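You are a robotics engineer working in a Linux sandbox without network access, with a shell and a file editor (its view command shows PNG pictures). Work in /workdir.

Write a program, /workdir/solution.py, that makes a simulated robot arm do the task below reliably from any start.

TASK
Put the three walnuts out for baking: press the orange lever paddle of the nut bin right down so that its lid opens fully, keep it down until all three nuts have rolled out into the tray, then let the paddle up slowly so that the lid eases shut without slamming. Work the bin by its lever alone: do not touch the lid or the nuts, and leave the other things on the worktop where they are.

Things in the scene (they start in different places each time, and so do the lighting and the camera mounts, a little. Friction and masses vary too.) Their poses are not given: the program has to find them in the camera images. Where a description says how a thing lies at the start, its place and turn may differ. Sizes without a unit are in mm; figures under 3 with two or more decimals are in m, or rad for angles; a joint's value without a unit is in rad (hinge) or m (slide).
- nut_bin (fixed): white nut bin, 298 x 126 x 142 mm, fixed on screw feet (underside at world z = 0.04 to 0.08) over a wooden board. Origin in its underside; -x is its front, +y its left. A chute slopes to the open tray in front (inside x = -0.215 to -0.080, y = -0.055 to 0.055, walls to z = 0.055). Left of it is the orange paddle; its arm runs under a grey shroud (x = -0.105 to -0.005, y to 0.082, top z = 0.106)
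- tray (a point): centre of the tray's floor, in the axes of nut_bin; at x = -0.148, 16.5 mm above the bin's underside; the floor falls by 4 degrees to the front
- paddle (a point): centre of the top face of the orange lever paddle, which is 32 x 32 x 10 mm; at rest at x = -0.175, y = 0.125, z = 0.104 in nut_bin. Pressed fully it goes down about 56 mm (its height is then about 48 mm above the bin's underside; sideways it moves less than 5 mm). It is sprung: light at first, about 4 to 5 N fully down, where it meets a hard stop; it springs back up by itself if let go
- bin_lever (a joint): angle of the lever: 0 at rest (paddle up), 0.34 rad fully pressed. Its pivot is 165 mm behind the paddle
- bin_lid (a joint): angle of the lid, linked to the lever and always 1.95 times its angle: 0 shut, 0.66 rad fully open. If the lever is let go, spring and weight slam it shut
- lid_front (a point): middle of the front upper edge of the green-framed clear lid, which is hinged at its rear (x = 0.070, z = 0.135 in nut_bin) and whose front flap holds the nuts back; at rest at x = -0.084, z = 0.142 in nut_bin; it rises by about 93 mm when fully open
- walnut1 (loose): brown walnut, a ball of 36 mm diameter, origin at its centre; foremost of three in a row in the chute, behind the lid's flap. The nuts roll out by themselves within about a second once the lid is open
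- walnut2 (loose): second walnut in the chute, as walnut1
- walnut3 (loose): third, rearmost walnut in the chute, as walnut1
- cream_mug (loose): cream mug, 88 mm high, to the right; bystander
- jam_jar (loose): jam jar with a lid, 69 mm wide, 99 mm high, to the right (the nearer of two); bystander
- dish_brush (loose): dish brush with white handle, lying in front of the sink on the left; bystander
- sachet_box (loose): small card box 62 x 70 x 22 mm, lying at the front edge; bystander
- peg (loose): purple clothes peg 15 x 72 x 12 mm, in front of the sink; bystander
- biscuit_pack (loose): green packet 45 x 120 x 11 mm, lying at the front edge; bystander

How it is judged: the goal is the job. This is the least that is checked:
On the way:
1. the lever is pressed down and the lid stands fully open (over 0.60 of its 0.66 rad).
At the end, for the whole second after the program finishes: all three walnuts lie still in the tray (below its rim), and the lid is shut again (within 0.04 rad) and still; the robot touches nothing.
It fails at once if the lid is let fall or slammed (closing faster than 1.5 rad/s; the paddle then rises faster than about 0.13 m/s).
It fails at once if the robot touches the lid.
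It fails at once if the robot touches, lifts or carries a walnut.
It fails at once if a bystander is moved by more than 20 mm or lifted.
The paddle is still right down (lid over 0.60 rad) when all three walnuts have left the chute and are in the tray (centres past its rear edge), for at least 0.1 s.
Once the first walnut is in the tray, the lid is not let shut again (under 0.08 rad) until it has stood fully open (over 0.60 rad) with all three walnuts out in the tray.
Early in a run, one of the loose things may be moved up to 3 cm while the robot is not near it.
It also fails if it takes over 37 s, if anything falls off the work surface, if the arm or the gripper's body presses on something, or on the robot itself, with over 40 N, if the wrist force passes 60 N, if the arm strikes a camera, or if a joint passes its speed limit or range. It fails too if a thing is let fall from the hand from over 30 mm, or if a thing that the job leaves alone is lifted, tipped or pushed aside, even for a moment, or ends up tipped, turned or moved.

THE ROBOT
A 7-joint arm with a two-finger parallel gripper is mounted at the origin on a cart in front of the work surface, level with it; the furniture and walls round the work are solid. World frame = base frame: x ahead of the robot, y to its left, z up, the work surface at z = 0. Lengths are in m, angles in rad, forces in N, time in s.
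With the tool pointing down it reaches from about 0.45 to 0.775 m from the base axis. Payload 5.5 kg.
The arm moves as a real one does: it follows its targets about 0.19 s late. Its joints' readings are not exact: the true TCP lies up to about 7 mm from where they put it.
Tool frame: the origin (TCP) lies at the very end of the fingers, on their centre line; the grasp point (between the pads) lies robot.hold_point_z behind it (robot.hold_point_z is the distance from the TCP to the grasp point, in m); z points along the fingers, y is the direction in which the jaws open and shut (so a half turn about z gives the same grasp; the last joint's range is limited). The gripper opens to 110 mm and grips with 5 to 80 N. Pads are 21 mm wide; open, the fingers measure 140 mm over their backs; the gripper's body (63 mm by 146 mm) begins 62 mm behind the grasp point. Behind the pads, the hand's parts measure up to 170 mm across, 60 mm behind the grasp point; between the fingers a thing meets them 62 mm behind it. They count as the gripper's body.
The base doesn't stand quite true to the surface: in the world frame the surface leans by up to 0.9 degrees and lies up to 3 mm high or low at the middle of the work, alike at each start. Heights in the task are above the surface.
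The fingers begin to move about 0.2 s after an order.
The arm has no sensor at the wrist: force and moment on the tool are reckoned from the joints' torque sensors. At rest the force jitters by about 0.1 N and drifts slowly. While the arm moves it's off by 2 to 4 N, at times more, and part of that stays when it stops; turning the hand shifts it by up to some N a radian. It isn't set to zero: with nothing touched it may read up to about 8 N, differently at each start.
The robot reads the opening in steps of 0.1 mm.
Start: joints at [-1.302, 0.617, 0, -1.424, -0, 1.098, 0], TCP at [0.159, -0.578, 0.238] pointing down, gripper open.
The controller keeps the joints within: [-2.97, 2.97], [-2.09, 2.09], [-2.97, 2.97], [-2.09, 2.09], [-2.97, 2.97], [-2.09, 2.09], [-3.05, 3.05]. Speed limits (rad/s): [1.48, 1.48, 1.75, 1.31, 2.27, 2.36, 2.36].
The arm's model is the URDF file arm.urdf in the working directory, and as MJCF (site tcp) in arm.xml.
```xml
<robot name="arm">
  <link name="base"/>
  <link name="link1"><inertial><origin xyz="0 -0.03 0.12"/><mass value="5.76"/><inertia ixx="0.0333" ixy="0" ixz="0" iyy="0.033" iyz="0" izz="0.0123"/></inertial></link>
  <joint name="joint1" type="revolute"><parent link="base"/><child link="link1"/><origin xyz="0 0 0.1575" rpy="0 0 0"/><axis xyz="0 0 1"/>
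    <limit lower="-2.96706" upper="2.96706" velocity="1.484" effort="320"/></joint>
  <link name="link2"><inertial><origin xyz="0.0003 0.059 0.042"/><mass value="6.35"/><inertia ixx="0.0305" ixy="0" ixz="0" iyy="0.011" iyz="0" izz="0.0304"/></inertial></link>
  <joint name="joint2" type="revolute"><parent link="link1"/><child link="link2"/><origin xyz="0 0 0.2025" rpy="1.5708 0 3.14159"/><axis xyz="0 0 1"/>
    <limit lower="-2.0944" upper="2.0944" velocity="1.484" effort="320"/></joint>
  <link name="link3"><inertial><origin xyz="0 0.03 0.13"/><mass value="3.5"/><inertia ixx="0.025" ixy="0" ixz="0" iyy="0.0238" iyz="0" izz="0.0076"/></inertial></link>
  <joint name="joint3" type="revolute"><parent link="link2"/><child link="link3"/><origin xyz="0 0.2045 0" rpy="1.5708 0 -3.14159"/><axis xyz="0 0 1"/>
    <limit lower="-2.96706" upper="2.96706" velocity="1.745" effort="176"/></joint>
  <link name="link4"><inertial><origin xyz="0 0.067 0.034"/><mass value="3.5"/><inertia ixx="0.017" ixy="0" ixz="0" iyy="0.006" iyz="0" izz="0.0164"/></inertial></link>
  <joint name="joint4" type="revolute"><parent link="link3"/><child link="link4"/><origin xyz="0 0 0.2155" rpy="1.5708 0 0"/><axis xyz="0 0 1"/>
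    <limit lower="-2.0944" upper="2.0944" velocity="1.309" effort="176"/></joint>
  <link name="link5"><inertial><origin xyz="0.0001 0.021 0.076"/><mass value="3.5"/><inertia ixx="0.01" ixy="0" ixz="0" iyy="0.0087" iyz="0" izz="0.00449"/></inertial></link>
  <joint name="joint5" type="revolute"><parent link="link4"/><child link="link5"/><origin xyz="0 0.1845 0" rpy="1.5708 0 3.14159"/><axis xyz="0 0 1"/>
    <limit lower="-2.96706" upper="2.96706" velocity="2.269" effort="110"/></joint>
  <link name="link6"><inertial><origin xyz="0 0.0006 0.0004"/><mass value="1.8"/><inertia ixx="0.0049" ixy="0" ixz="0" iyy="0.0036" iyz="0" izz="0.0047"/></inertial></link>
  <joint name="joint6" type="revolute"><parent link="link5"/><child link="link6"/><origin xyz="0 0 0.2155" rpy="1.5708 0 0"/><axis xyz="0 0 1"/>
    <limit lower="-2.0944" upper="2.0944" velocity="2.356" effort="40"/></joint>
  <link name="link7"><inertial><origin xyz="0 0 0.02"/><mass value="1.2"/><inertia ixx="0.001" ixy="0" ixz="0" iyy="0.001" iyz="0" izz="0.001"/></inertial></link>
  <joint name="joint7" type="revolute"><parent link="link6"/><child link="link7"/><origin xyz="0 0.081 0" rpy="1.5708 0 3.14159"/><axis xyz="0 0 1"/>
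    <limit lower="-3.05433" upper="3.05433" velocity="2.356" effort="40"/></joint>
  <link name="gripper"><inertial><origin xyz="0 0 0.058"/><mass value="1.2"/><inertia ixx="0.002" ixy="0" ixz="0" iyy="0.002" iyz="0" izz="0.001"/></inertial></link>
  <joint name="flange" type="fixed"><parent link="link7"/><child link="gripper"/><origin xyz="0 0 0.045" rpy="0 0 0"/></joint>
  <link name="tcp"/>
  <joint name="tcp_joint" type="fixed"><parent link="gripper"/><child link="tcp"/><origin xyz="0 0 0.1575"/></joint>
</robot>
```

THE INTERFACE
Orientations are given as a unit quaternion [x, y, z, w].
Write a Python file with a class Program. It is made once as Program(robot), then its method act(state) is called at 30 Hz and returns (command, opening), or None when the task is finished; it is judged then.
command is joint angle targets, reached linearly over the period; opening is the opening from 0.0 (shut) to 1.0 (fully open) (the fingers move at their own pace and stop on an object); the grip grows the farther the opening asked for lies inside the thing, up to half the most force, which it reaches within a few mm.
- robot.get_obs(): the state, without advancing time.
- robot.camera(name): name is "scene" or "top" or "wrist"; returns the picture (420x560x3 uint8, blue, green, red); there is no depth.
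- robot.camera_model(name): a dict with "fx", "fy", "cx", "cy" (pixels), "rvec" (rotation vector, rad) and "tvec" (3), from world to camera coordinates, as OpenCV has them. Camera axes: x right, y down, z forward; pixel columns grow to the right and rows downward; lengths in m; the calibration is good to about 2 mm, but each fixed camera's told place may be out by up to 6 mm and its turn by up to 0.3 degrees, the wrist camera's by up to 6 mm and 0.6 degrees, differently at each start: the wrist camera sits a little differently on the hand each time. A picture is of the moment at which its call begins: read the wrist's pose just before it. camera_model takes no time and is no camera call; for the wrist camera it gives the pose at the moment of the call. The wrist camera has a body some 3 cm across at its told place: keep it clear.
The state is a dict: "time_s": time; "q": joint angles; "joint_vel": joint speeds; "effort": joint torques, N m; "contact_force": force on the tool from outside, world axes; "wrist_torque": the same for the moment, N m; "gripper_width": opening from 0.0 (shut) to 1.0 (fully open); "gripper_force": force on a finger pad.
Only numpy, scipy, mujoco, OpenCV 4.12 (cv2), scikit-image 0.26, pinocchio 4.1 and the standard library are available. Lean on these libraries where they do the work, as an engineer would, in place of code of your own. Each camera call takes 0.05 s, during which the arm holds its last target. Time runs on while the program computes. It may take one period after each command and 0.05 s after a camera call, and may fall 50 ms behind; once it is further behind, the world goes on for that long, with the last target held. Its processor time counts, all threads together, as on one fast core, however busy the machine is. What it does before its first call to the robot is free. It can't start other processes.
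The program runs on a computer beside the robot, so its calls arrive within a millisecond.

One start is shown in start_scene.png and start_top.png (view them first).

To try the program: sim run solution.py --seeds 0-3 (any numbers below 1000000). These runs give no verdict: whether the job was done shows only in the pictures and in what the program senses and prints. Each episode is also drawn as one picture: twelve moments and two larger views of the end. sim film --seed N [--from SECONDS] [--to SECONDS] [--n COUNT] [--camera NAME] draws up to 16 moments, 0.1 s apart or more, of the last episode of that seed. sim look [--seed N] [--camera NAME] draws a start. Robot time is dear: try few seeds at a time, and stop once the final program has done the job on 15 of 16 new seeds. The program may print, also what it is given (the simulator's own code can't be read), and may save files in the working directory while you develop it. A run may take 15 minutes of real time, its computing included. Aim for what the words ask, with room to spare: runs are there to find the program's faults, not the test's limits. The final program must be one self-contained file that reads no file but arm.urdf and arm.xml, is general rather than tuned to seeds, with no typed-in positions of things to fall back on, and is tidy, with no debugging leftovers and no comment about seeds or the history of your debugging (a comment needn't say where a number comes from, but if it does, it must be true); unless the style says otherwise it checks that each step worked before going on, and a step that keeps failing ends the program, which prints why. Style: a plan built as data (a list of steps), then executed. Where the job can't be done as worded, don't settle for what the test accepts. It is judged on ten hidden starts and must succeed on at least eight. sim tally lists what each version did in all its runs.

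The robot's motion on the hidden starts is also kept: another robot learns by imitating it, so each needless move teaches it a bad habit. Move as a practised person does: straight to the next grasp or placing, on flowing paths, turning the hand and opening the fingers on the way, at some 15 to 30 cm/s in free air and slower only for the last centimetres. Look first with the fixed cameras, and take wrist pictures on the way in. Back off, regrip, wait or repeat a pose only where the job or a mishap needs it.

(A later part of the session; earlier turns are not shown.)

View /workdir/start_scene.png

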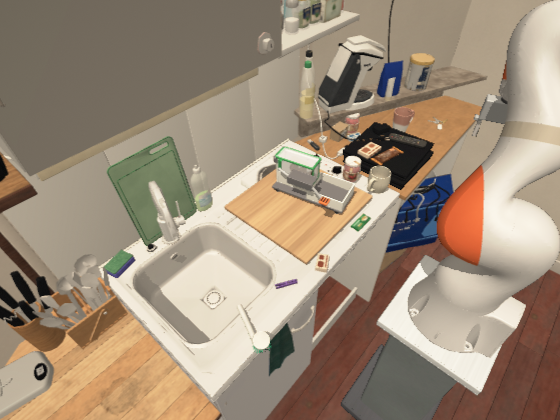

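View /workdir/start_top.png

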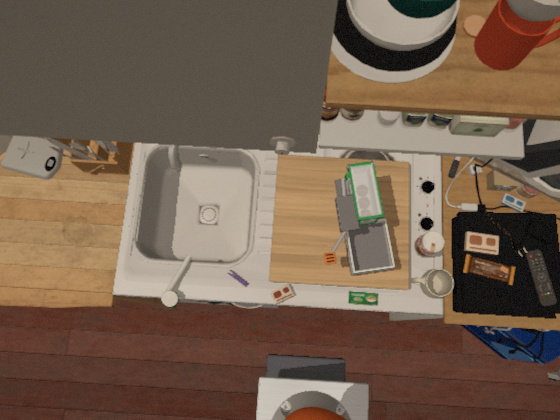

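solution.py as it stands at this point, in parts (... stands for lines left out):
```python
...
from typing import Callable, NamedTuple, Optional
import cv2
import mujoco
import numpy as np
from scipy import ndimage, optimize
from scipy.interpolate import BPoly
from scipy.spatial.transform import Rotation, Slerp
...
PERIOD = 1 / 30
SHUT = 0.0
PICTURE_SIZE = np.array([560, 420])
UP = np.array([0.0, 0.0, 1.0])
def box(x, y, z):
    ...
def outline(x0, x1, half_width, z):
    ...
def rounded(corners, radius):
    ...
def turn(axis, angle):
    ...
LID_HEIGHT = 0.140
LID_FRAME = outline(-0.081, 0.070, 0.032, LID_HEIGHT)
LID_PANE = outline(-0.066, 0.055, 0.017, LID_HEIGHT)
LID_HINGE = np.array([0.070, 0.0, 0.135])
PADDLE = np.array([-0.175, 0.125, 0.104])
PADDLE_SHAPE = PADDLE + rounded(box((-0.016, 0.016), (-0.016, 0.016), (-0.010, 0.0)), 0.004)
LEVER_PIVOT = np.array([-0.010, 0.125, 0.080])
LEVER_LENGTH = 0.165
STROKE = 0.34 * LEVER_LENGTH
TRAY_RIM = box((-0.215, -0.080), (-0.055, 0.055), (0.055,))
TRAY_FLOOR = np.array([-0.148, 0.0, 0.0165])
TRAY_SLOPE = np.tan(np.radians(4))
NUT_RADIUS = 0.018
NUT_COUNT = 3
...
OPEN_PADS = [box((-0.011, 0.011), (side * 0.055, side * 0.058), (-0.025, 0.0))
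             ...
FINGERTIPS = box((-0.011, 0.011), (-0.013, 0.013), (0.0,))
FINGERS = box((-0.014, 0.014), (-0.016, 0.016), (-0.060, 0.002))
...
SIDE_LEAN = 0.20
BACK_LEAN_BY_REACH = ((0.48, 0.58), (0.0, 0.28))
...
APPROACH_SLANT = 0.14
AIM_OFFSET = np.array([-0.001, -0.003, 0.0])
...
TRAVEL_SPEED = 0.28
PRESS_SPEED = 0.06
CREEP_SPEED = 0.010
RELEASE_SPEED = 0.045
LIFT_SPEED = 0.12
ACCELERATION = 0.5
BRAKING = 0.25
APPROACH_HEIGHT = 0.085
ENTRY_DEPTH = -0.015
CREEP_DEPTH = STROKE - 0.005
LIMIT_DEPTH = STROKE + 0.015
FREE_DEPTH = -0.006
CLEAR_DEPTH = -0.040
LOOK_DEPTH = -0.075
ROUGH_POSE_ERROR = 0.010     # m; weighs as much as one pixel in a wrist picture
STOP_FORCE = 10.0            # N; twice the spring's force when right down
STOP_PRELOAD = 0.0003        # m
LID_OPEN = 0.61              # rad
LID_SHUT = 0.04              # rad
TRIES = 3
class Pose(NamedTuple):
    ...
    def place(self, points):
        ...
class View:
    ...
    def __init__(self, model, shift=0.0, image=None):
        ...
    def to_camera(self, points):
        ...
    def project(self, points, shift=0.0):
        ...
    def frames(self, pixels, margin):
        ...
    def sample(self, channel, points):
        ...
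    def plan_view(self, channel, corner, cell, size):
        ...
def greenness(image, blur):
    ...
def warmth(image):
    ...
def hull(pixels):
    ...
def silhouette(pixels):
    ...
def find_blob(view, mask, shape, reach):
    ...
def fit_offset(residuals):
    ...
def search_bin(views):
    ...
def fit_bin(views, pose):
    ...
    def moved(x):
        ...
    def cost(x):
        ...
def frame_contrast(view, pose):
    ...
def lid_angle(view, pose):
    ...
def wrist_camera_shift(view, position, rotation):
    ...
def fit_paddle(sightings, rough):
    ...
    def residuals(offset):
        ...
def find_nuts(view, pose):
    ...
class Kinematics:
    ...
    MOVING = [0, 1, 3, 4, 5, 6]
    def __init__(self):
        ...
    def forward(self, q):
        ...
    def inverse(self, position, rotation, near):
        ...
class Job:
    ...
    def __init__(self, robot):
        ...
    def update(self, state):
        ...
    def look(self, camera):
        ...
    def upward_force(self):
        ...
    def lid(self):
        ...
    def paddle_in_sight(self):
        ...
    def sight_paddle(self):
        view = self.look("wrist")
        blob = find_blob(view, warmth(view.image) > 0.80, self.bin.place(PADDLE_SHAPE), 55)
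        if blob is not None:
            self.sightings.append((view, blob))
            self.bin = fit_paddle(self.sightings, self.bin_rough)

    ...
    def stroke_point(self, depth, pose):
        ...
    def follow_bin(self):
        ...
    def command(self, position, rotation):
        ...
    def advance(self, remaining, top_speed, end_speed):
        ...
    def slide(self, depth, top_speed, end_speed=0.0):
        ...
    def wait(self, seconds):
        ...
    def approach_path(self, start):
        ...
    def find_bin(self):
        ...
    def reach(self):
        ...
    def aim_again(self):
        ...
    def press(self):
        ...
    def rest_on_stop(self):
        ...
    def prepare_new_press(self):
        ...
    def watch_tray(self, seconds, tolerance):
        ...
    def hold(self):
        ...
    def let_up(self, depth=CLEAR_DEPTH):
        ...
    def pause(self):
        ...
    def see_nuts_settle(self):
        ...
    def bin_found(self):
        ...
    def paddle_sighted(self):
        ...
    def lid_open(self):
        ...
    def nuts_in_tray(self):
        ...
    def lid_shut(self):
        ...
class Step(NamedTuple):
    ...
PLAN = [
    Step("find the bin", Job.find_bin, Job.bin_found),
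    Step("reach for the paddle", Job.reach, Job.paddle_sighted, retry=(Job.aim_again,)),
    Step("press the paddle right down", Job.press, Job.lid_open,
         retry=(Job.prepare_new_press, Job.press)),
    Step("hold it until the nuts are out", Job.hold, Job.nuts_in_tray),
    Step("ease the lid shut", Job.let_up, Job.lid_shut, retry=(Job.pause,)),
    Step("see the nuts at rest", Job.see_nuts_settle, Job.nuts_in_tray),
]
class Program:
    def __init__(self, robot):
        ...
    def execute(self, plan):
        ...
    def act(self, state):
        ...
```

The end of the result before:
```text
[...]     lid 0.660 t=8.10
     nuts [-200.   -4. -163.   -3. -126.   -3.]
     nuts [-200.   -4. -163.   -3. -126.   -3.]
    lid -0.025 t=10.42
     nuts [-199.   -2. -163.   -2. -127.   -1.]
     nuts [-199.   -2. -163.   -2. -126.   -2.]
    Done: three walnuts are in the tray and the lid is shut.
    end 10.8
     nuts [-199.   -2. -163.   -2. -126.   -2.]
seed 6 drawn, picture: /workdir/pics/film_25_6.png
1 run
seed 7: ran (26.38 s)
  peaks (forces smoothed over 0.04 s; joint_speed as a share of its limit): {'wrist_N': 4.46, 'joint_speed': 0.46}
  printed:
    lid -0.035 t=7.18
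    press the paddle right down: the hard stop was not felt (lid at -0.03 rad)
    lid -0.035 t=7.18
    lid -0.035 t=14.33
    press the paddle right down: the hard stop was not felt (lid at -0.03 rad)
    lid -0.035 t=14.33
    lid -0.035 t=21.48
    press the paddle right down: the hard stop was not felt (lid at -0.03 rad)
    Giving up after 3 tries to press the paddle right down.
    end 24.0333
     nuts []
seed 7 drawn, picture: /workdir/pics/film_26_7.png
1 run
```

```bash
cd /workdir; python3 - <<'E'
s=open('solution.py').read()
a='''        blob = find_blob(view, warmth(view.image) > 0.80, self.bin.place(PADDLE_SHAPE), 55)
'''
assert a in s
s=s.replace(a,'''        orange = warmth(view.image) > 0.80
        blob = find_blob(view, orange, self.bin_rough.place(PADDLE_SHAPE), 70)
''')
open('solution.py','w').write(s)
f=open('f2.py').read()
open('f2.py','w').write(s+open('tail.py').read()+f[f.index('# fault: first'):])
E
sim run f2.py --seeds 7; sim run solution.py --seeds 100-107
```

```text
seed 7: ran (18.12 s)
  peaks (forces smoothed over 0.04 s; joint_speed as a share of its limit): {'wrist_N': 17.13, 'joint_speed': 0.46}
  printed:
    lid -0.035 t=7.18
    press the paddle right down: the hard stop was not felt (lid at -0.03 rad)
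    lid -0.035 t=7.18
    stop t=12.93 depth-STROKE -0.5 mm sightings 1 corr [-1.1334 -1.324  -0.5546] shift [-1.0589  0.744  -3.3481] paddle [0.5634 0.1827 0.1687] -0.27
    lid 0.660 t=13.10
     nuts [-199.   -4. -162.   -3. -125.   -3.]
     nuts [-199.   -4. -163.   -5. -125.   -3.]
    lid -0.035 t=15.38
     nuts [-199.   -3. -162.   -2. -126.   -2.]
     nuts [-199.   -3. -162.   -2. -126.   -2.]
    Done: three walnuts are in the tray and the lid is shut.
    end 15.7667
     nuts [-199.   -3. -162.   -2. -126.   -2.]
seed 7 drawn, picture: /workdir/pics/film_27_7.png
1 run
seed 100: ran (8.85 s)
  peaks (forces smoothed over 0.04 s; joint_speed as a share of its limit): {'wrist_N': 17.06, 'joint_speed': 0.45}
  printed:
    Done: three walnuts are in the tray and the lid is shut.
seed 101: ran (9.68 s)
  peaks (forces smoothed over 0.04 s; joint_speed as a share of its limit): {'wrist_N': 19.23, 'joint_speed': 0.46}
  printed:
    Done: three walnuts are in the tray and the lid is shut.
seed 102: ran (9.82 s)
  peaks (forces smoothed over 0.04 s; joint_speed as a share of its limit): {'wrist_N': 16.84, 'joint_speed': 0.46}
  printed:
    Done: three walnuts are in the tray and the lid is shut.
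seed 103: ran (9.3 s)
  peaks (forces smoothed over 0.04 s; joint_speed as a share of its limit): {'wrist_N': 19.51, 'joint_speed': 0.45}
  printed:
    Done: three walnuts are in the tray and the lid is shut.
seed 104: ran (9.52 s)
  peaks (forces smoothed over 0.04 s; joint_speed as a share of its limit): {'wrist_N': 16.69, 'joint_speed': 0.45}
  printed:
    Done: three walnuts are in the tray and the lid is shut.
seed 105: ran (9.58 s)
  peaks (forces smoothed over 0.04 s; joint_speed as a share of its limit): {'wrist_N': 14.88, 'joint_speed': 0.46}
  printed:
    Done: three walnuts are in the tray and the lid is shut.
seed 106: ran (9.12 s)
  peaks (forces smoothed over 0.04 s; joint_speed as a share of its limit): {'wrist_N': 16.99, 'joint_speed': 0.44}
  printed:
    Done: three walnuts are in the tray and the lid is shut.
seed 107: ran (9.85 s)
  peaks (forces smoothed over 0.04 s; joint_speed as a share of its limit): {'wrist_N': 19.81, 'joint_speed': 0.46}
  printed:
    Done: three walnuts are in the tray and the lid is shut.
seed 100 drawn, picture: /workdir/pics/film_35_100.png
seed 101 drawn, picture: /workdir/pics/film_35_101.png
seed 102 drawn, picture: /workdir/pics/film_35_102.png
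seed 103 drawn, picture: /workdir/pics/film_35_103.png
seed 104 drawn, picture: /workdir/pics/film_35_104.png
seed 105 drawn, picture: /workdir/pics/film_35_105.png
seed 106 drawn, picture: /workdir/pics/film_35_106.png
seed 107 drawn, picture: /workdir/pics/film_35_107.png
8 run
```

View /workdir/pics/film_35_101.png

```bash
cd /workdir; sim film --seed 107 --from 3.2 --to 8.2 --n 16 --camera top; python3 -c "
import cv2;print(cv2.imread('pics/film_35_101.png').shape)"
```

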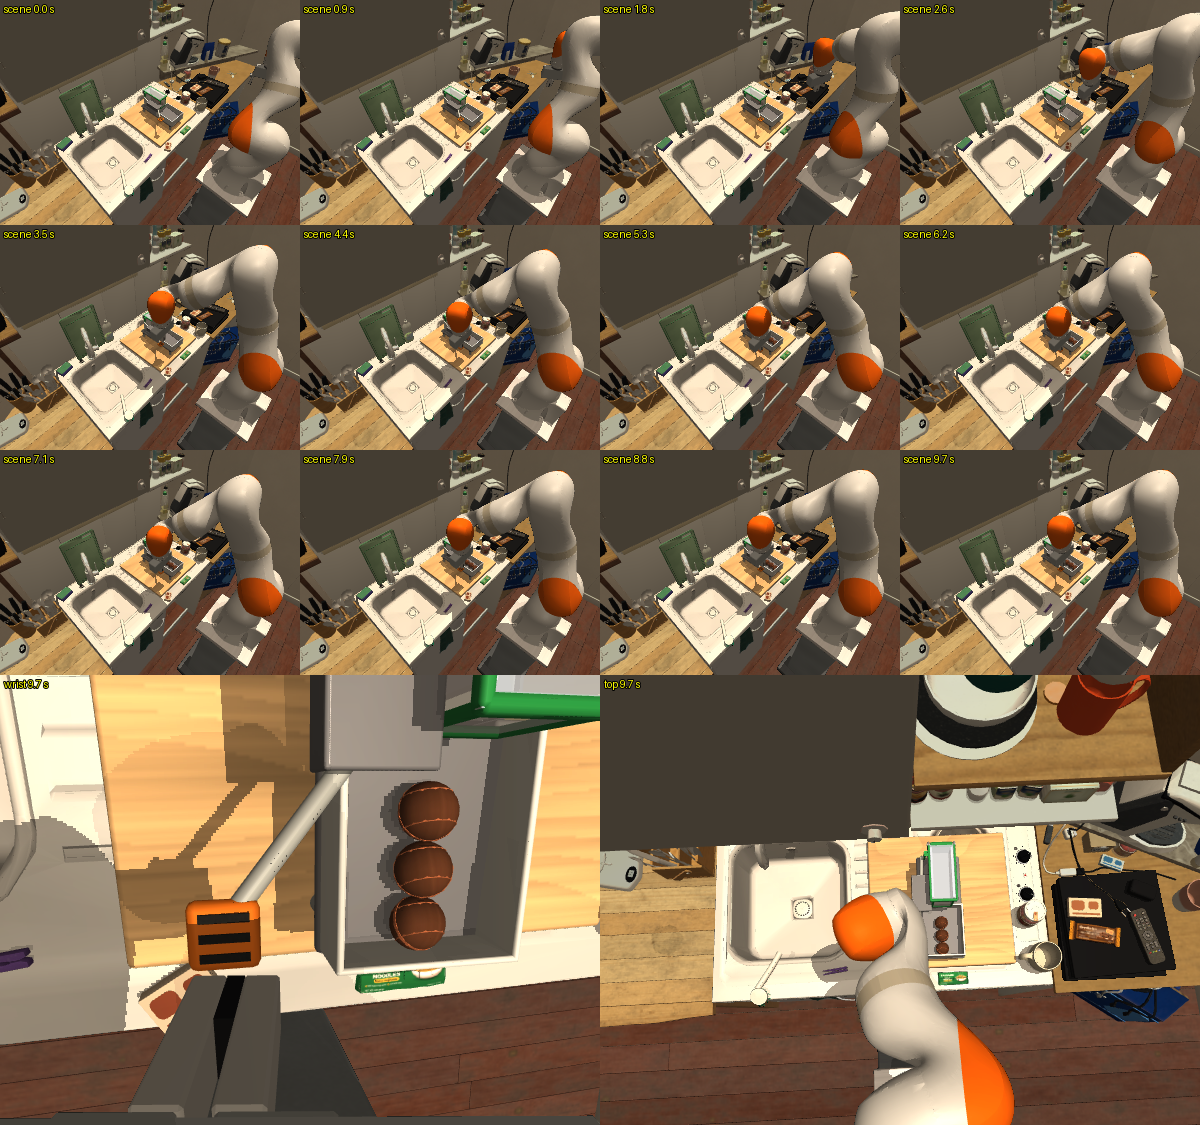

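```text
picture: /workdir/pics/part_0_107.png
(1125, 1200, 3)
```

View /workdir/pics/part_0_107.png

```bash
cd /workdir; sim run solution.py --seeds 108-115 | grep -v drawn; python3 -c "
import cv2,glob,numpy as np
f=[glob.glob(f'pics/film_*_{s}.png')[0] for s in range(100,116)]
im=[cv2.resize(cv2.imread(x)[675:],None,fx=.54,fy=.54,interpolation=cv2.INTER_AREA) for x in f]
im+=[im[0]*0]*2
cv2.imwrite('a.png',np.vstack([np.hstack(im[i:i+3]) for i in range(0,18,3)]))"; sim tally; sed -n 255,560p solution.py
```

View /workdir/a.png

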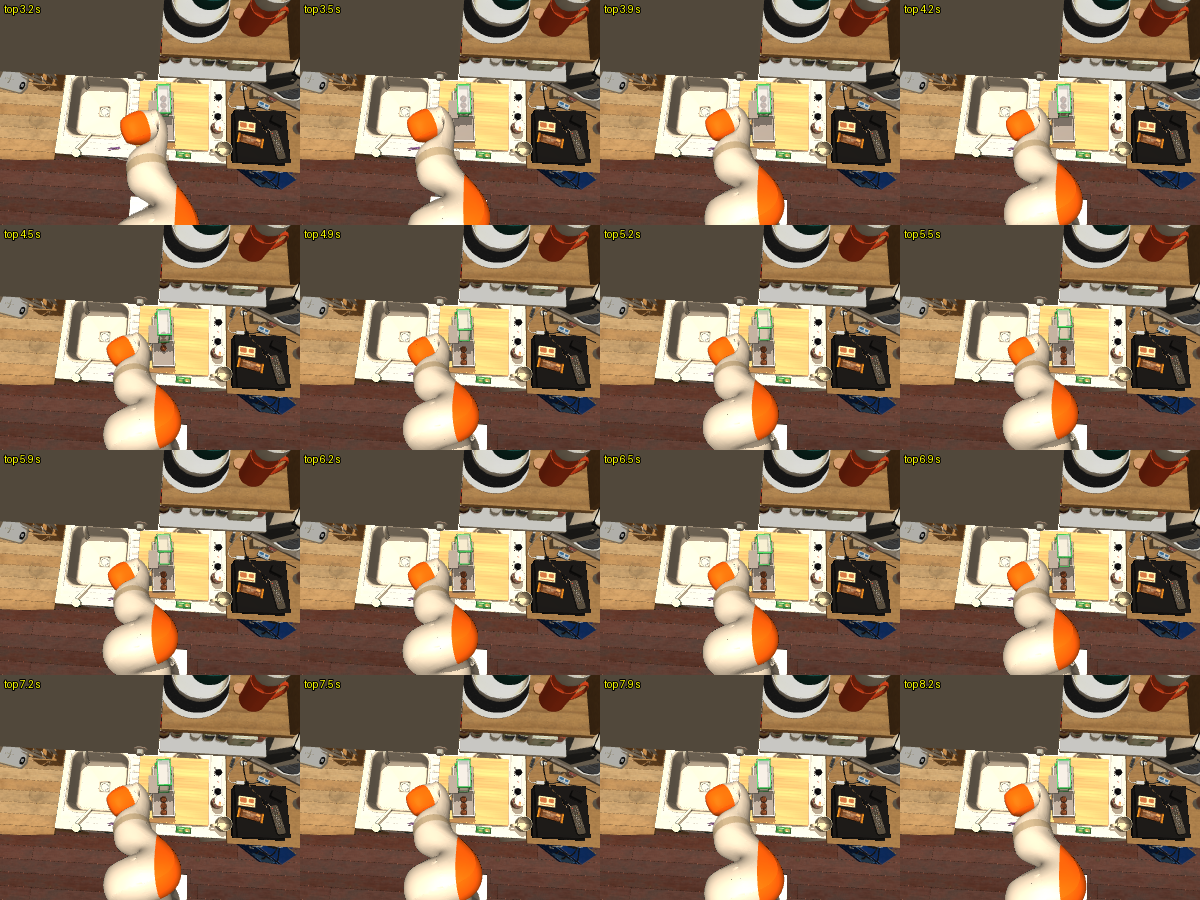

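```text
seed 108: ran (9.52 s)
  peaks (forces smoothed over 0.04 s; joint_speed as a share of its limit): {'wrist_N': 15.15, 'joint_speed': 0.45}
  printed:
    Done: three walnuts are in the tray and the lid is shut.
seed 109: ran (9.82 s)
  peaks (forces smoothed over 0.04 s; joint_speed as a share of its limit): {'wrist_N': 18.71, 'joint_speed': 0.46}
  printed:
    Done: three walnuts are in the tray and the lid is shut.
seed 110: ran (9.82 s)
  peaks (forces smoothed over 0.04 s; joint_speed as a share of its limit): {'wrist_N': 20.26, 'joint_speed': 0.46}
  printed:
    Done: three walnuts are in the tray and the lid is shut.
seed 111: ran (9.78 s)
  peaks (forces smoothed over 0.04 s; joint_speed as a share of its limit): {'wrist_N': 18.93, 'joint_speed': 0.46}
  printed:
    Done: three walnuts are in the tray and the lid is shut.
seed 112: ran (9.08 s)
  peaks (forces smoothed over 0.04 s; joint_speed as a share of its limit): {'wrist_N': 25.88, 'joint_speed': 0.46}
  printed:
    Done: three walnuts are in the tray and the lid is shut.
seed 113: ran (9.42 s)
  peaks (forces smoothed over 0.04 s; joint_speed as a share of its limit): {'wrist_N': 20.62, 'joint_speed': 0.45}
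  printed:
    Done: three walnuts are in the tray and the lid is shut.
seed 114: ran (9.65 s)
  peaks (forces smoothed over 0.04 s; joint_speed as a share of its limit): {'wrist_N': 17.6, 'joint_speed': 0.45}
  printed:
    Done: three walnuts are in the tray and the lid is shut.
seed 115: ran (9.73 s)
  peaks (forces smoothed over 0.04 s; joint_speed as a share of its limit): {'wrist_N': 21.24, 'joint_speed': 0.47}
  printed:
    Done: three walnuts are in the tray and the lid is shut.
8 run
version 1, grab.py: 12 runs, on seeds 0-11; peak wrist force 0 N, highest fall 0 mm, largest shift of a thing to be left alone 0 mm
version 2, explore.py: 3 runs, on seeds 0-1,5; peak wrist force 26 N, highest fall 18 mm, largest shift of a thing to be left alone 0 mm
version 3, dev.py: 5 runs, on seeds 0-4; peak wrist force 22 N, highest fall 17 mm, largest shift of a thing to be left alone 0 mm
version 4, dev.py: 4 runs, on seeds 2-5; peak wrist force 19 N, highest fall 16 mm, largest shift of a thing to be left alone 0 mm
version 5, f1.py: 1 runs, on seeds 6; peak wrist force 17 N, highest fall 12 mm, largest shift of a thing to be left alone 0 mm
version 6, f2.py: 1 runs, on seeds 7; peak wrist force 4 N, highest fall 0 mm, largest shift of a thing to be left alone 0 mm
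version 7, f2.py: 1 runs, on seeds 7; peak wrist force 17 N, highest fall 12 mm, largest shift of a thing to be left alone 0 mm
version 8, solution.py as it stands: 16 runs, on seeds 100-115; peak wrist force 26 N, highest fall 19 mm, largest shift of a thing to be left alone 0 mm


def fit_paddle(sightings, rough):
    """Pose of the bin that best explains the paddle's silhouettes and the rough pose."""
    shape = rough.place(PADDLE_SHAPE)

    def residuals(offset):
        errors = [silhouette(view.project(shape + offset)) - blob for view, blob in sightings]
        return np.concatenate(errors + [offset / ROUGH_POSE_ERROR])

    return Pose(rough.origin + fit_offset(residuals).x, rough.yaw)


def find_nuts(view, pose):
    """Centres, in the bin's axes, of the walnuts that are seen in the tray."""
    x, y = np.mgrid[-0.203:-0.084:0.001, -0.043:0.044:0.001].reshape(2, -1)
    z = TRAY_FLOOR[2] + (x - TRAY_FLOOR[0]) * TRAY_SLOPE + NUT_RADIUS
    spots = np.c_[x, y, z]
    centres = pose.place(spots)
    opening = np.zeros(view.image.shape[:2], np.uint8)
    cv2.fillConvexPoly(opening, hull(view.project(pose.place(TRAY_RIM))).astype(np.int32), 1)
    brown = cv2.medianBlur(opening * (warmth(view.image) > 0.42), 5)
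    radii = view.K[0, 0] * NUT_RADIUS / view.to_camera(centres)[:, 2]
    fill = view.sample(cv2.distanceTransform(brown, cv2.DIST_L2, 5), centres) / radii
    nuts = []
    while fill.max() > 0.65:
        nuts.append(spots[np.argmax(fill)])
        fill[np.linalg.norm(spots - nuts[-1], axis=1) < 1.6 * NUT_RADIUS] = 0
    return np.array(nuts)


# ---------------------------------------------------------------- motion

class Kinematics:
    """The arm's model. The third joint stays put, which keeps the elbow up."""
    MOVING = [0, 1, 3, 4, 5, 6]

    def __init__(self):
        self.model = mujoco.MjModel.from_xml_path("arm.xml")
        self.data = mujoco.MjData(self.model)
        self.tcp = self.data.site("tcp")

    def forward(self, q):
        self.data.qpos[:] = q
        mujoco.mj_kinematics(self.model, self.data)
        return self.tcp.xpos.copy(), self.tcp.xmat.reshape(3, 3).copy()

    def inverse(self, position, rotation, near):
        q = near.copy()
        jacobian = np.zeros((6, self.model.nv))
        for _ in range(3):
            at, facing = self.forward(q)
            mujoco.mj_comPos(self.model, self.data)
            mujoco.mj_jacSite(self.model, self.data, jacobian[:3], jacobian[3:], self.tcp.id)
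            error = np.r_[position - at, Rotation.from_matrix(rotation @ facing.T).as_rotvec()]
            q[self.MOVING] += np.linalg.lstsq(jacobian[:, self.MOVING], error, rcond=1e-3)[0]
        low, high = self.model.jnt_range.T
        return np.clip(q, low + 0.01, high - 0.01)


class Job:
    """Actions and checks that the plan is made of.

    An action is a generator of joint targets, one a period. A check returns
    None if all is well, or else says what is wrong.
    """

    def __init__(self, robot):
        self.robot = robot
        self.arm = Kinematics()
        self.state = None
        self.target = None           # joint target last sent
        self.interval = PERIOD       # time since the command before
        self.speed = 0.0             # along the present path
        self.depth = None            # of the target, along the paddle's stroke
        self.camera_shift = np.zeros(3)
        self.fixed_views = []
        self.bin_in_top = None       # the bin's pose as the top camera alone has it
        self.bin_rough = None        # ... as both fixed cameras have it
        self.bin = None              # ... as the wrist camera has corrected it
        self.bin_aimed = None        # ... as the hand follows it, smoothly
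        self.back_lean = 0.0
        self.hand = None             # rotation of the hand for pressing
        self.sightings = []
        self.free_force = 0.0
        self.on_stop = False
        self.nuts = []
        self.nuts_still = False

    def update(self, state):
        if self.state is None:
            self.target = np.array(state["q"], float)
        else:
            self.interval = np.clip(state["time_s"] - self.state["time_s"], PERIOD, 3 * PERIOD)
        self.state = state

    # Sensing

    def look(self, camera):
        model = self.robot.camera_model(camera)
        shift = self.camera_shift if camera == "wrist" else 0.0
        return View(model, shift, self.robot.camera(camera))

    def upward_force(self):
        return self.state["contact_force"][2]

    def lid(self):
        return lid_angle(self.look("top"), self.bin_in_top)

    def paddle_in_sight(self):
        """Whether a wrist picture taken now should show the whole paddle."""
        tcp, facing = self.arm.forward(self.state["q"])
        if np.linalg.norm(tcp - self.bin.place(PADDLE)) > 0.16:
            return False
        view = View(self.robot.camera_model("wrist"), self.camera_shift)
        paddle = view.project(self.bin.place(PADDLE_SHAPE))
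        fingers = view.project(FINGERS @ facing.T + tcp)
        hidden, _ = cv2.intersectConvexConvex(hull(paddle), hull(fingers))
        return hidden <= 0 and view.frames(paddle, 20)

    def sight_paddle(self):
        view = self.look("wrist")
        orange = warmth(view.image) > 0.80
        blob = find_blob(view, orange, self.bin_rough.place(PADDLE_SHAPE), 70)
        if blob is not None:
            self.sightings.append((view, blob))
            self.bin = fit_paddle(self.sightings, self.bin_rough)

    # Moving

    def stroke_point(self, depth, pose):
        """Where the TCP is when the fingertips have pushed the paddle in by depth."""
        swing = turn("y", -max(depth, 0.0) / LEVER_LENGTH)
        point = LEVER_PIVOT + swing @ (PADDLE + AIM_OFFSET - LEVER_PIVOT)
        point += max(-depth, 0.0) * turn("y", -self.back_lean - APPROACH_SLANT) @ UP
        normal = turn("z", pose.yaw) @ swing @ UP
        lowest_corner = (FINGERTIPS @ self.hand.T @ normal).min()
        return pose.place(point) - UP * lowest_corner / normal[2]

    def follow_bin(self):
        """Let the aim glide to the latest estimate of the bin's place."""
        gap = self.bin.origin - self.bin_aimed.origin
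        self.bin_aimed = Pose(self.bin.origin - gap * np.exp(-self.interval / 0.15), self.bin.yaw)

    def command(self, position, rotation):
        self.target = self.arm.inverse(position, rotation, self.target)
        return self.target

    def advance(self, remaining, top_speed, end_speed):
        """Distance to cover this period, gathering speed and braking evenly."""
        interval = self.interval if self.speed > 0 else PERIOD
        self.speed = min(self.speed + ACCELERATION * interval, top_speed,
                         np.sqrt(end_speed ** 2 + 2 * BRAKING * remaining))
        return min(self.speed * interval, remaining)

    def slide(self, depth, top_speed, end_speed=0.0):
        """Move along the paddle's stroke to the given depth."""
        while abs(depth - self.depth) > 1e-6:
            gap = depth - self.depth
            self.depth += np.sign(gap) * self.advance(abs(gap), top_speed, end_speed)
            self.follow_bin()
            yield self.command(self.stroke_point(self.depth, self.bin_aimed), self.hand)
        self.speed = min(self.speed, end_speed)

    def wait(self, seconds):
        self.speed = 0.0
        until = self.state["time_s"] + seconds
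        while self.state["time_s"] < until:
            yield self.target

    def approach_path(self, start):
        """Curve that swings round the arm's base and bends down onto the paddle."""
        above = self.stroke_point(-APPROACH_HEIGHT, self.bin_rough)
        middle = (start + above) / 2
        middle[:2] *= np.mean(np.hypot(*np.c_[start, above][:2])) / np.hypot(*middle[:2])
        entry = self.stroke_point(ENTRY_DEPTH, self.bin_rough)
        curve = BPoly(np.array([start, middle, above, above, entry])[:, None], [0, 1])
        points = curve(np.linspace(0, 1, 400))
        return points, np.r_[0, np.cumsum(np.linalg.norm(np.diff(points, axis=0), axis=1))]

    # Actions

    def find_bin(self):
        self.fixed_views = [self.look("top"), self.look("scene")]
        if self.state["gripper_width"] > 0.99:
            shift = wrist_camera_shift(self.look("wrist"), *self.arm.forward(self.state["q"]))
            if shift is None:
                print("The finger pads were not seen: using the wrist camera's told place.")
            else:
                self.camera_shift = shift
        self.bin_rough = fit_bin(self.fixed_views, search_bin(self.fixed_views))
        self.bin_in_top = fit_bin(self.fixed_views[:1], self.bin_rough)
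        self.bin = self.bin_aimed = self.bin_rough
        self.back_lean = np.interp(self.bin.place(PADDLE)[0], *BACK_LEAN_BY_REACH)
        self.hand = (turn("z", self.bin.yaw) @ turn("x", -SIDE_LEAN)
                     @ turn("y", np.pi - self.back_lean))
        yield self.target

    def reach(self):
        """Go to just above the paddle, correcting the aim by wrist pictures on the way."""
        start, facing = self.arm.forward(self.target)
        points, lengths = self.approach_path(start)
        turning = Slerp([0, 1], Rotation.from_matrix([facing, self.hand]))
        covered, next_picture, forces = 0.0, 0.0, []
        while covered < lengths[-1] - 1e-6:
            if self.state["time_s"] >= next_picture and self.paddle_in_sight():
                next_picture = self.state["time_s"] + 0.19
                self.sight_paddle()
            covered += self.advance(lengths[-1] - covered, TRAVEL_SPEED, PRESS_SPEED)
            self.follow_bin()
            position = np.array([np.interp(covered, lengths, axis) for axis in points.T])
            position += self.bin_aimed.origin - self.bin_rough.origin
            turned = np.sin(np.pi / 2 * min(covered / (0.9 * lengths[-1]), 1.0))
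            forces.append(self.upward_force())
            yield self.command(position, turning(turned).as_matrix())
        self.depth = ENTRY_DEPTH
        self.free_force = np.median(forces[-9:])

    def aim_again(self):
        """Back off far enough to see the paddle, and take a fresh picture of it."""
        self.speed = 0.0
        yield from self.let_up(LOOK_DEPTH)
        yield from self.wait(0.4)
        self.sightings = []
        self.sight_paddle()
        self.free_force = self.upward_force()

    def press(self):
        """Push the paddle in, slowly at the last, until the hard stop is felt."""
        self.on_stop = False
        legs = [(max(self.depth, CREEP_DEPTH), PRESS_SPEED, CREEP_SPEED),
                (LIMIT_DEPTH, CREEP_SPEED, 0.0)]
        for leg in legs:
            for target in self.slide(*leg):
                if self.upward_force() - self.free_force > STOP_FORCE:
                    yield from self.rest_on_stop()
                    return
                yield target

    def rest_on_stop(self):
        """Take back the target's lead over the arm, leaving a light preload."""
        tcp, _ = self.arm.forward(self.state["q"])
        lead = tcp[2] - self.stroke_point(self.depth, self.bin_aimed)[2]
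        self.depth += STOP_PRELOAD - lead
        self.on_stop = True
        self.command(self.stroke_point(self.depth, self.bin_aimed), self.hand)
        yield from self.wait(0.15)

    def prepare_new_press(self):
        """If the paddle was missed, aim afresh; a partly open lid is kept open."""
        if self.lid() < 0.15:
            yield from self.aim_again()
        else:
            self.free_force = max(self.free_force, self.upward_force() - STOP_FORCE / 2)

    def watch_tray(self, seconds, tolerance):
        """Keep still until two pictures in a row show all the nuts in the same places."""
        until = self.state["time_s"] + seconds
        before = []
        while True:
            self.nuts = find_nuts(self.look("wrist"), self.bin)
            self.nuts_still = len(before) == len(self.nuts) == NUT_COUNT and all(
                np.linalg.norm(before - nut, axis=1).min() < tolerance for nut in self.nuts)
            yield self.target
            if self.nuts_still or self.state["time_s"] > until:
                return
            before = self.nuts
            yield from self.wait(0.15)

    def hold(self):
        yield from self.watch_tray(1.5, NUT_RADIUS)

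    def let_up(self, depth=CLEAR_DEPTH):
        """Let the paddle rise slowly, then lift the fingers clear of it."""
        yield from self.slide(min(self.depth, FREE_DEPTH), RELEASE_SPEED, RELEASE_SPEED)
        yield from self.slide(depth, LIFT_SPEED)

    def pause(self):
        yield from self.wait(0.3)

    def see_nuts_settle(self):
        yield from self.watch_tray(2.0, 0.0025)

    # Checks

    def bin_found(self):
        contrast = min(frame_contrast(view, self.bin_rough) for view in self.fixed_views)
        if contrast < 0.15:
            return "the lid's green frame was not found by both fixed cameras"

    def paddle_sighted(self):
        if not self.sightings:
            return "the wrist camera did not see the paddle"

    def lid_open(self):
        angle = self.lid()
        if not self.on_stop:
            return f"the hard stop was not felt (lid at {angle:.2f} rad)"
        if angle < LID_OPEN:
            return f"the lid is only {angle:.2f} rad open"

    def nuts_in_tray(self):
        if len(self.nuts) != NUT_COUNT:
            return f"{len(self.nuts)} nuts are seen in the tray"
        if not self.nuts_still:
            return "the nuts are still rolling"
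```

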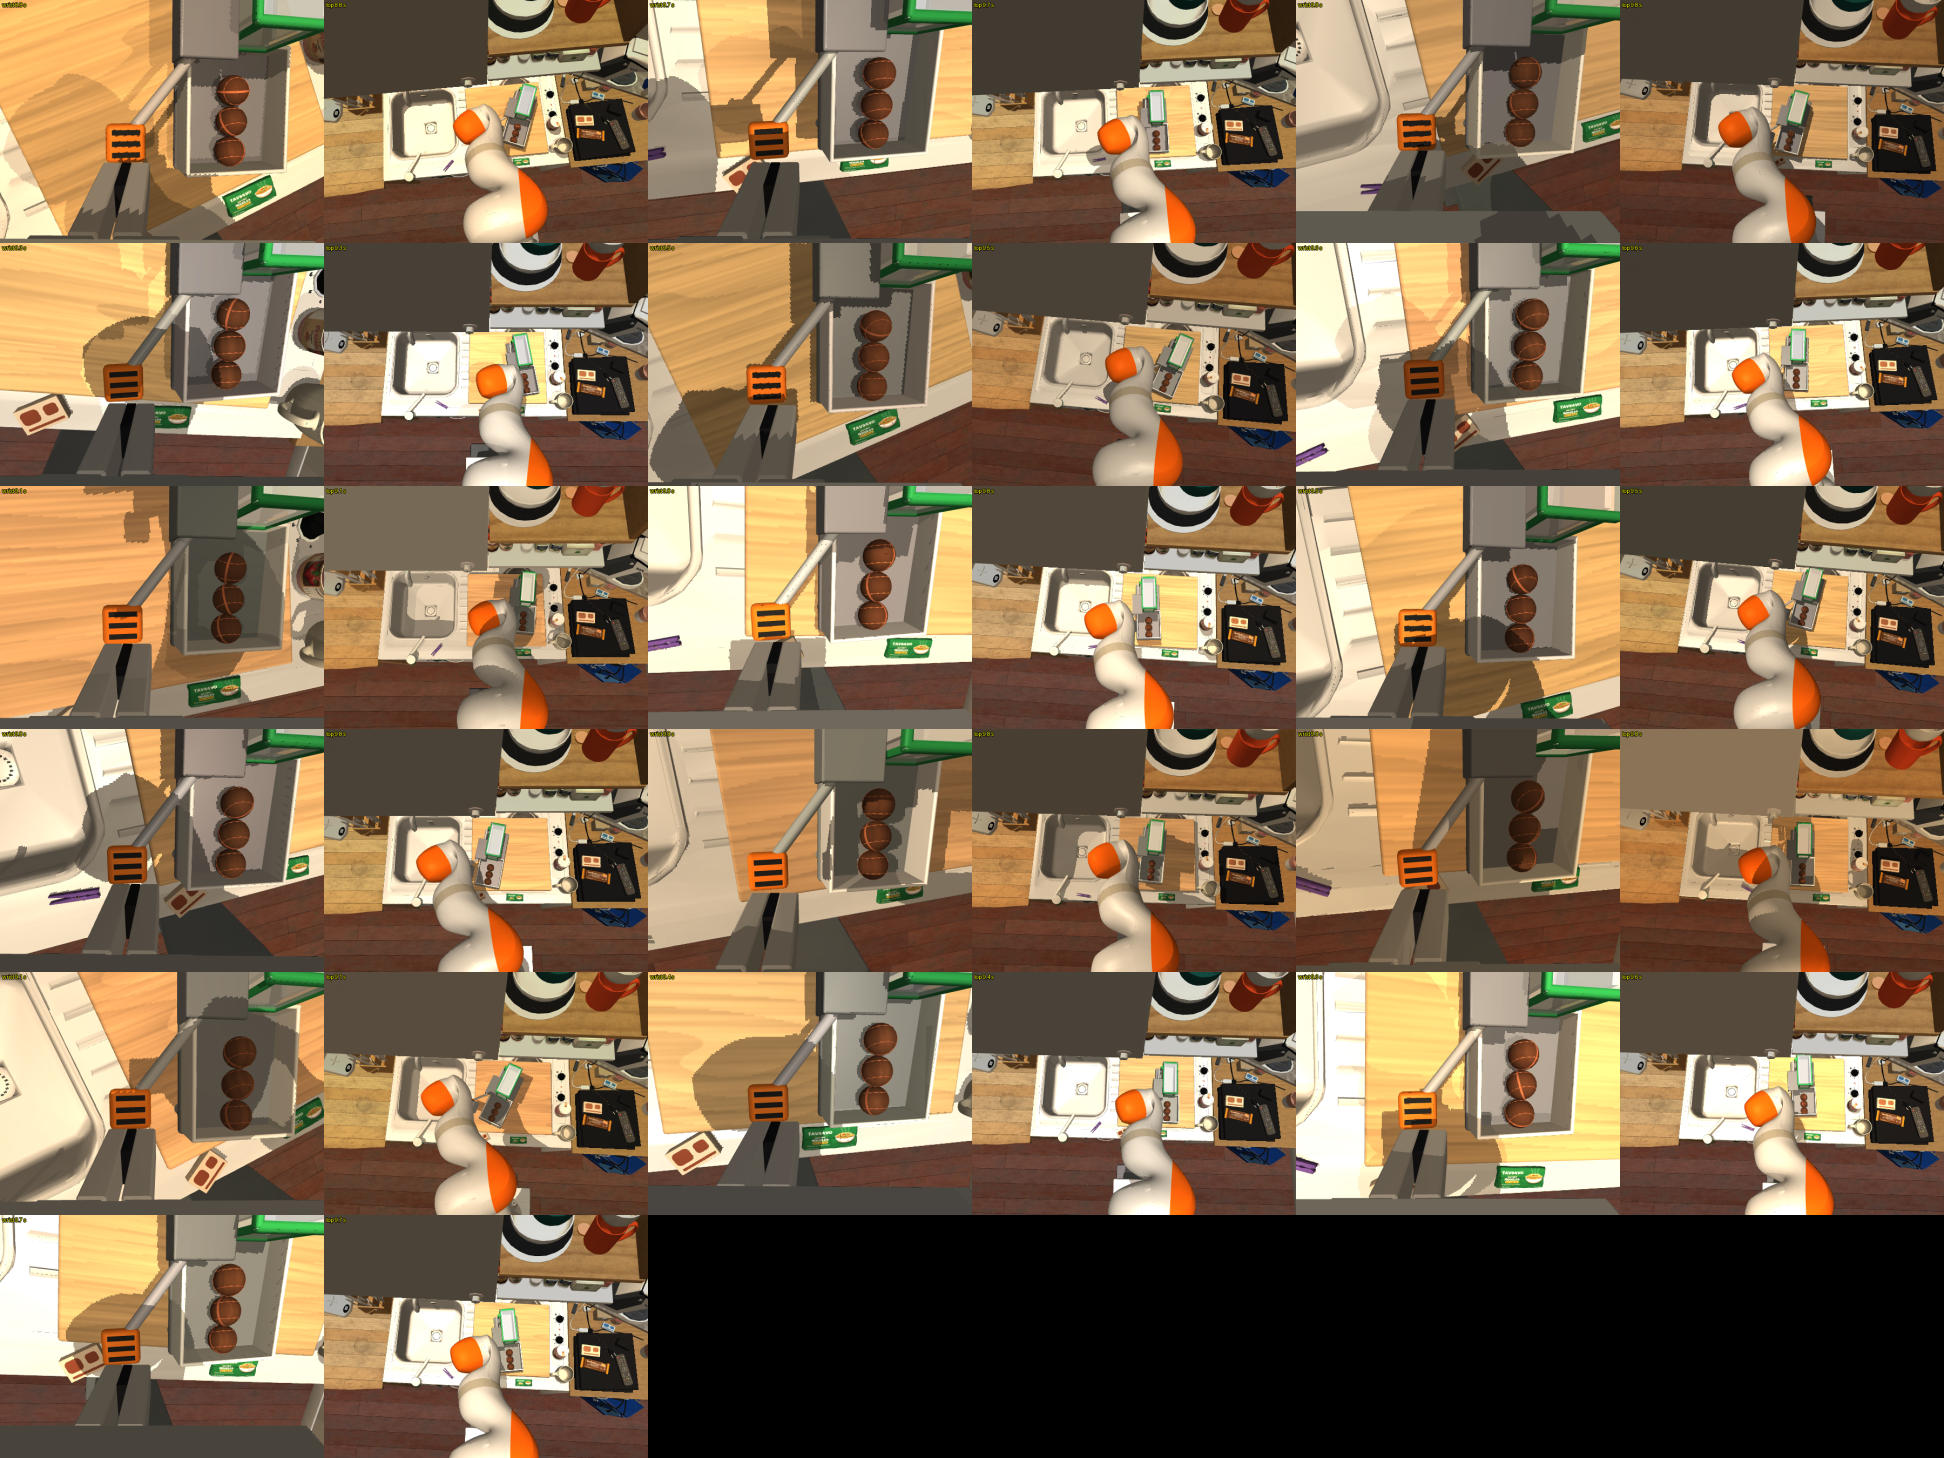

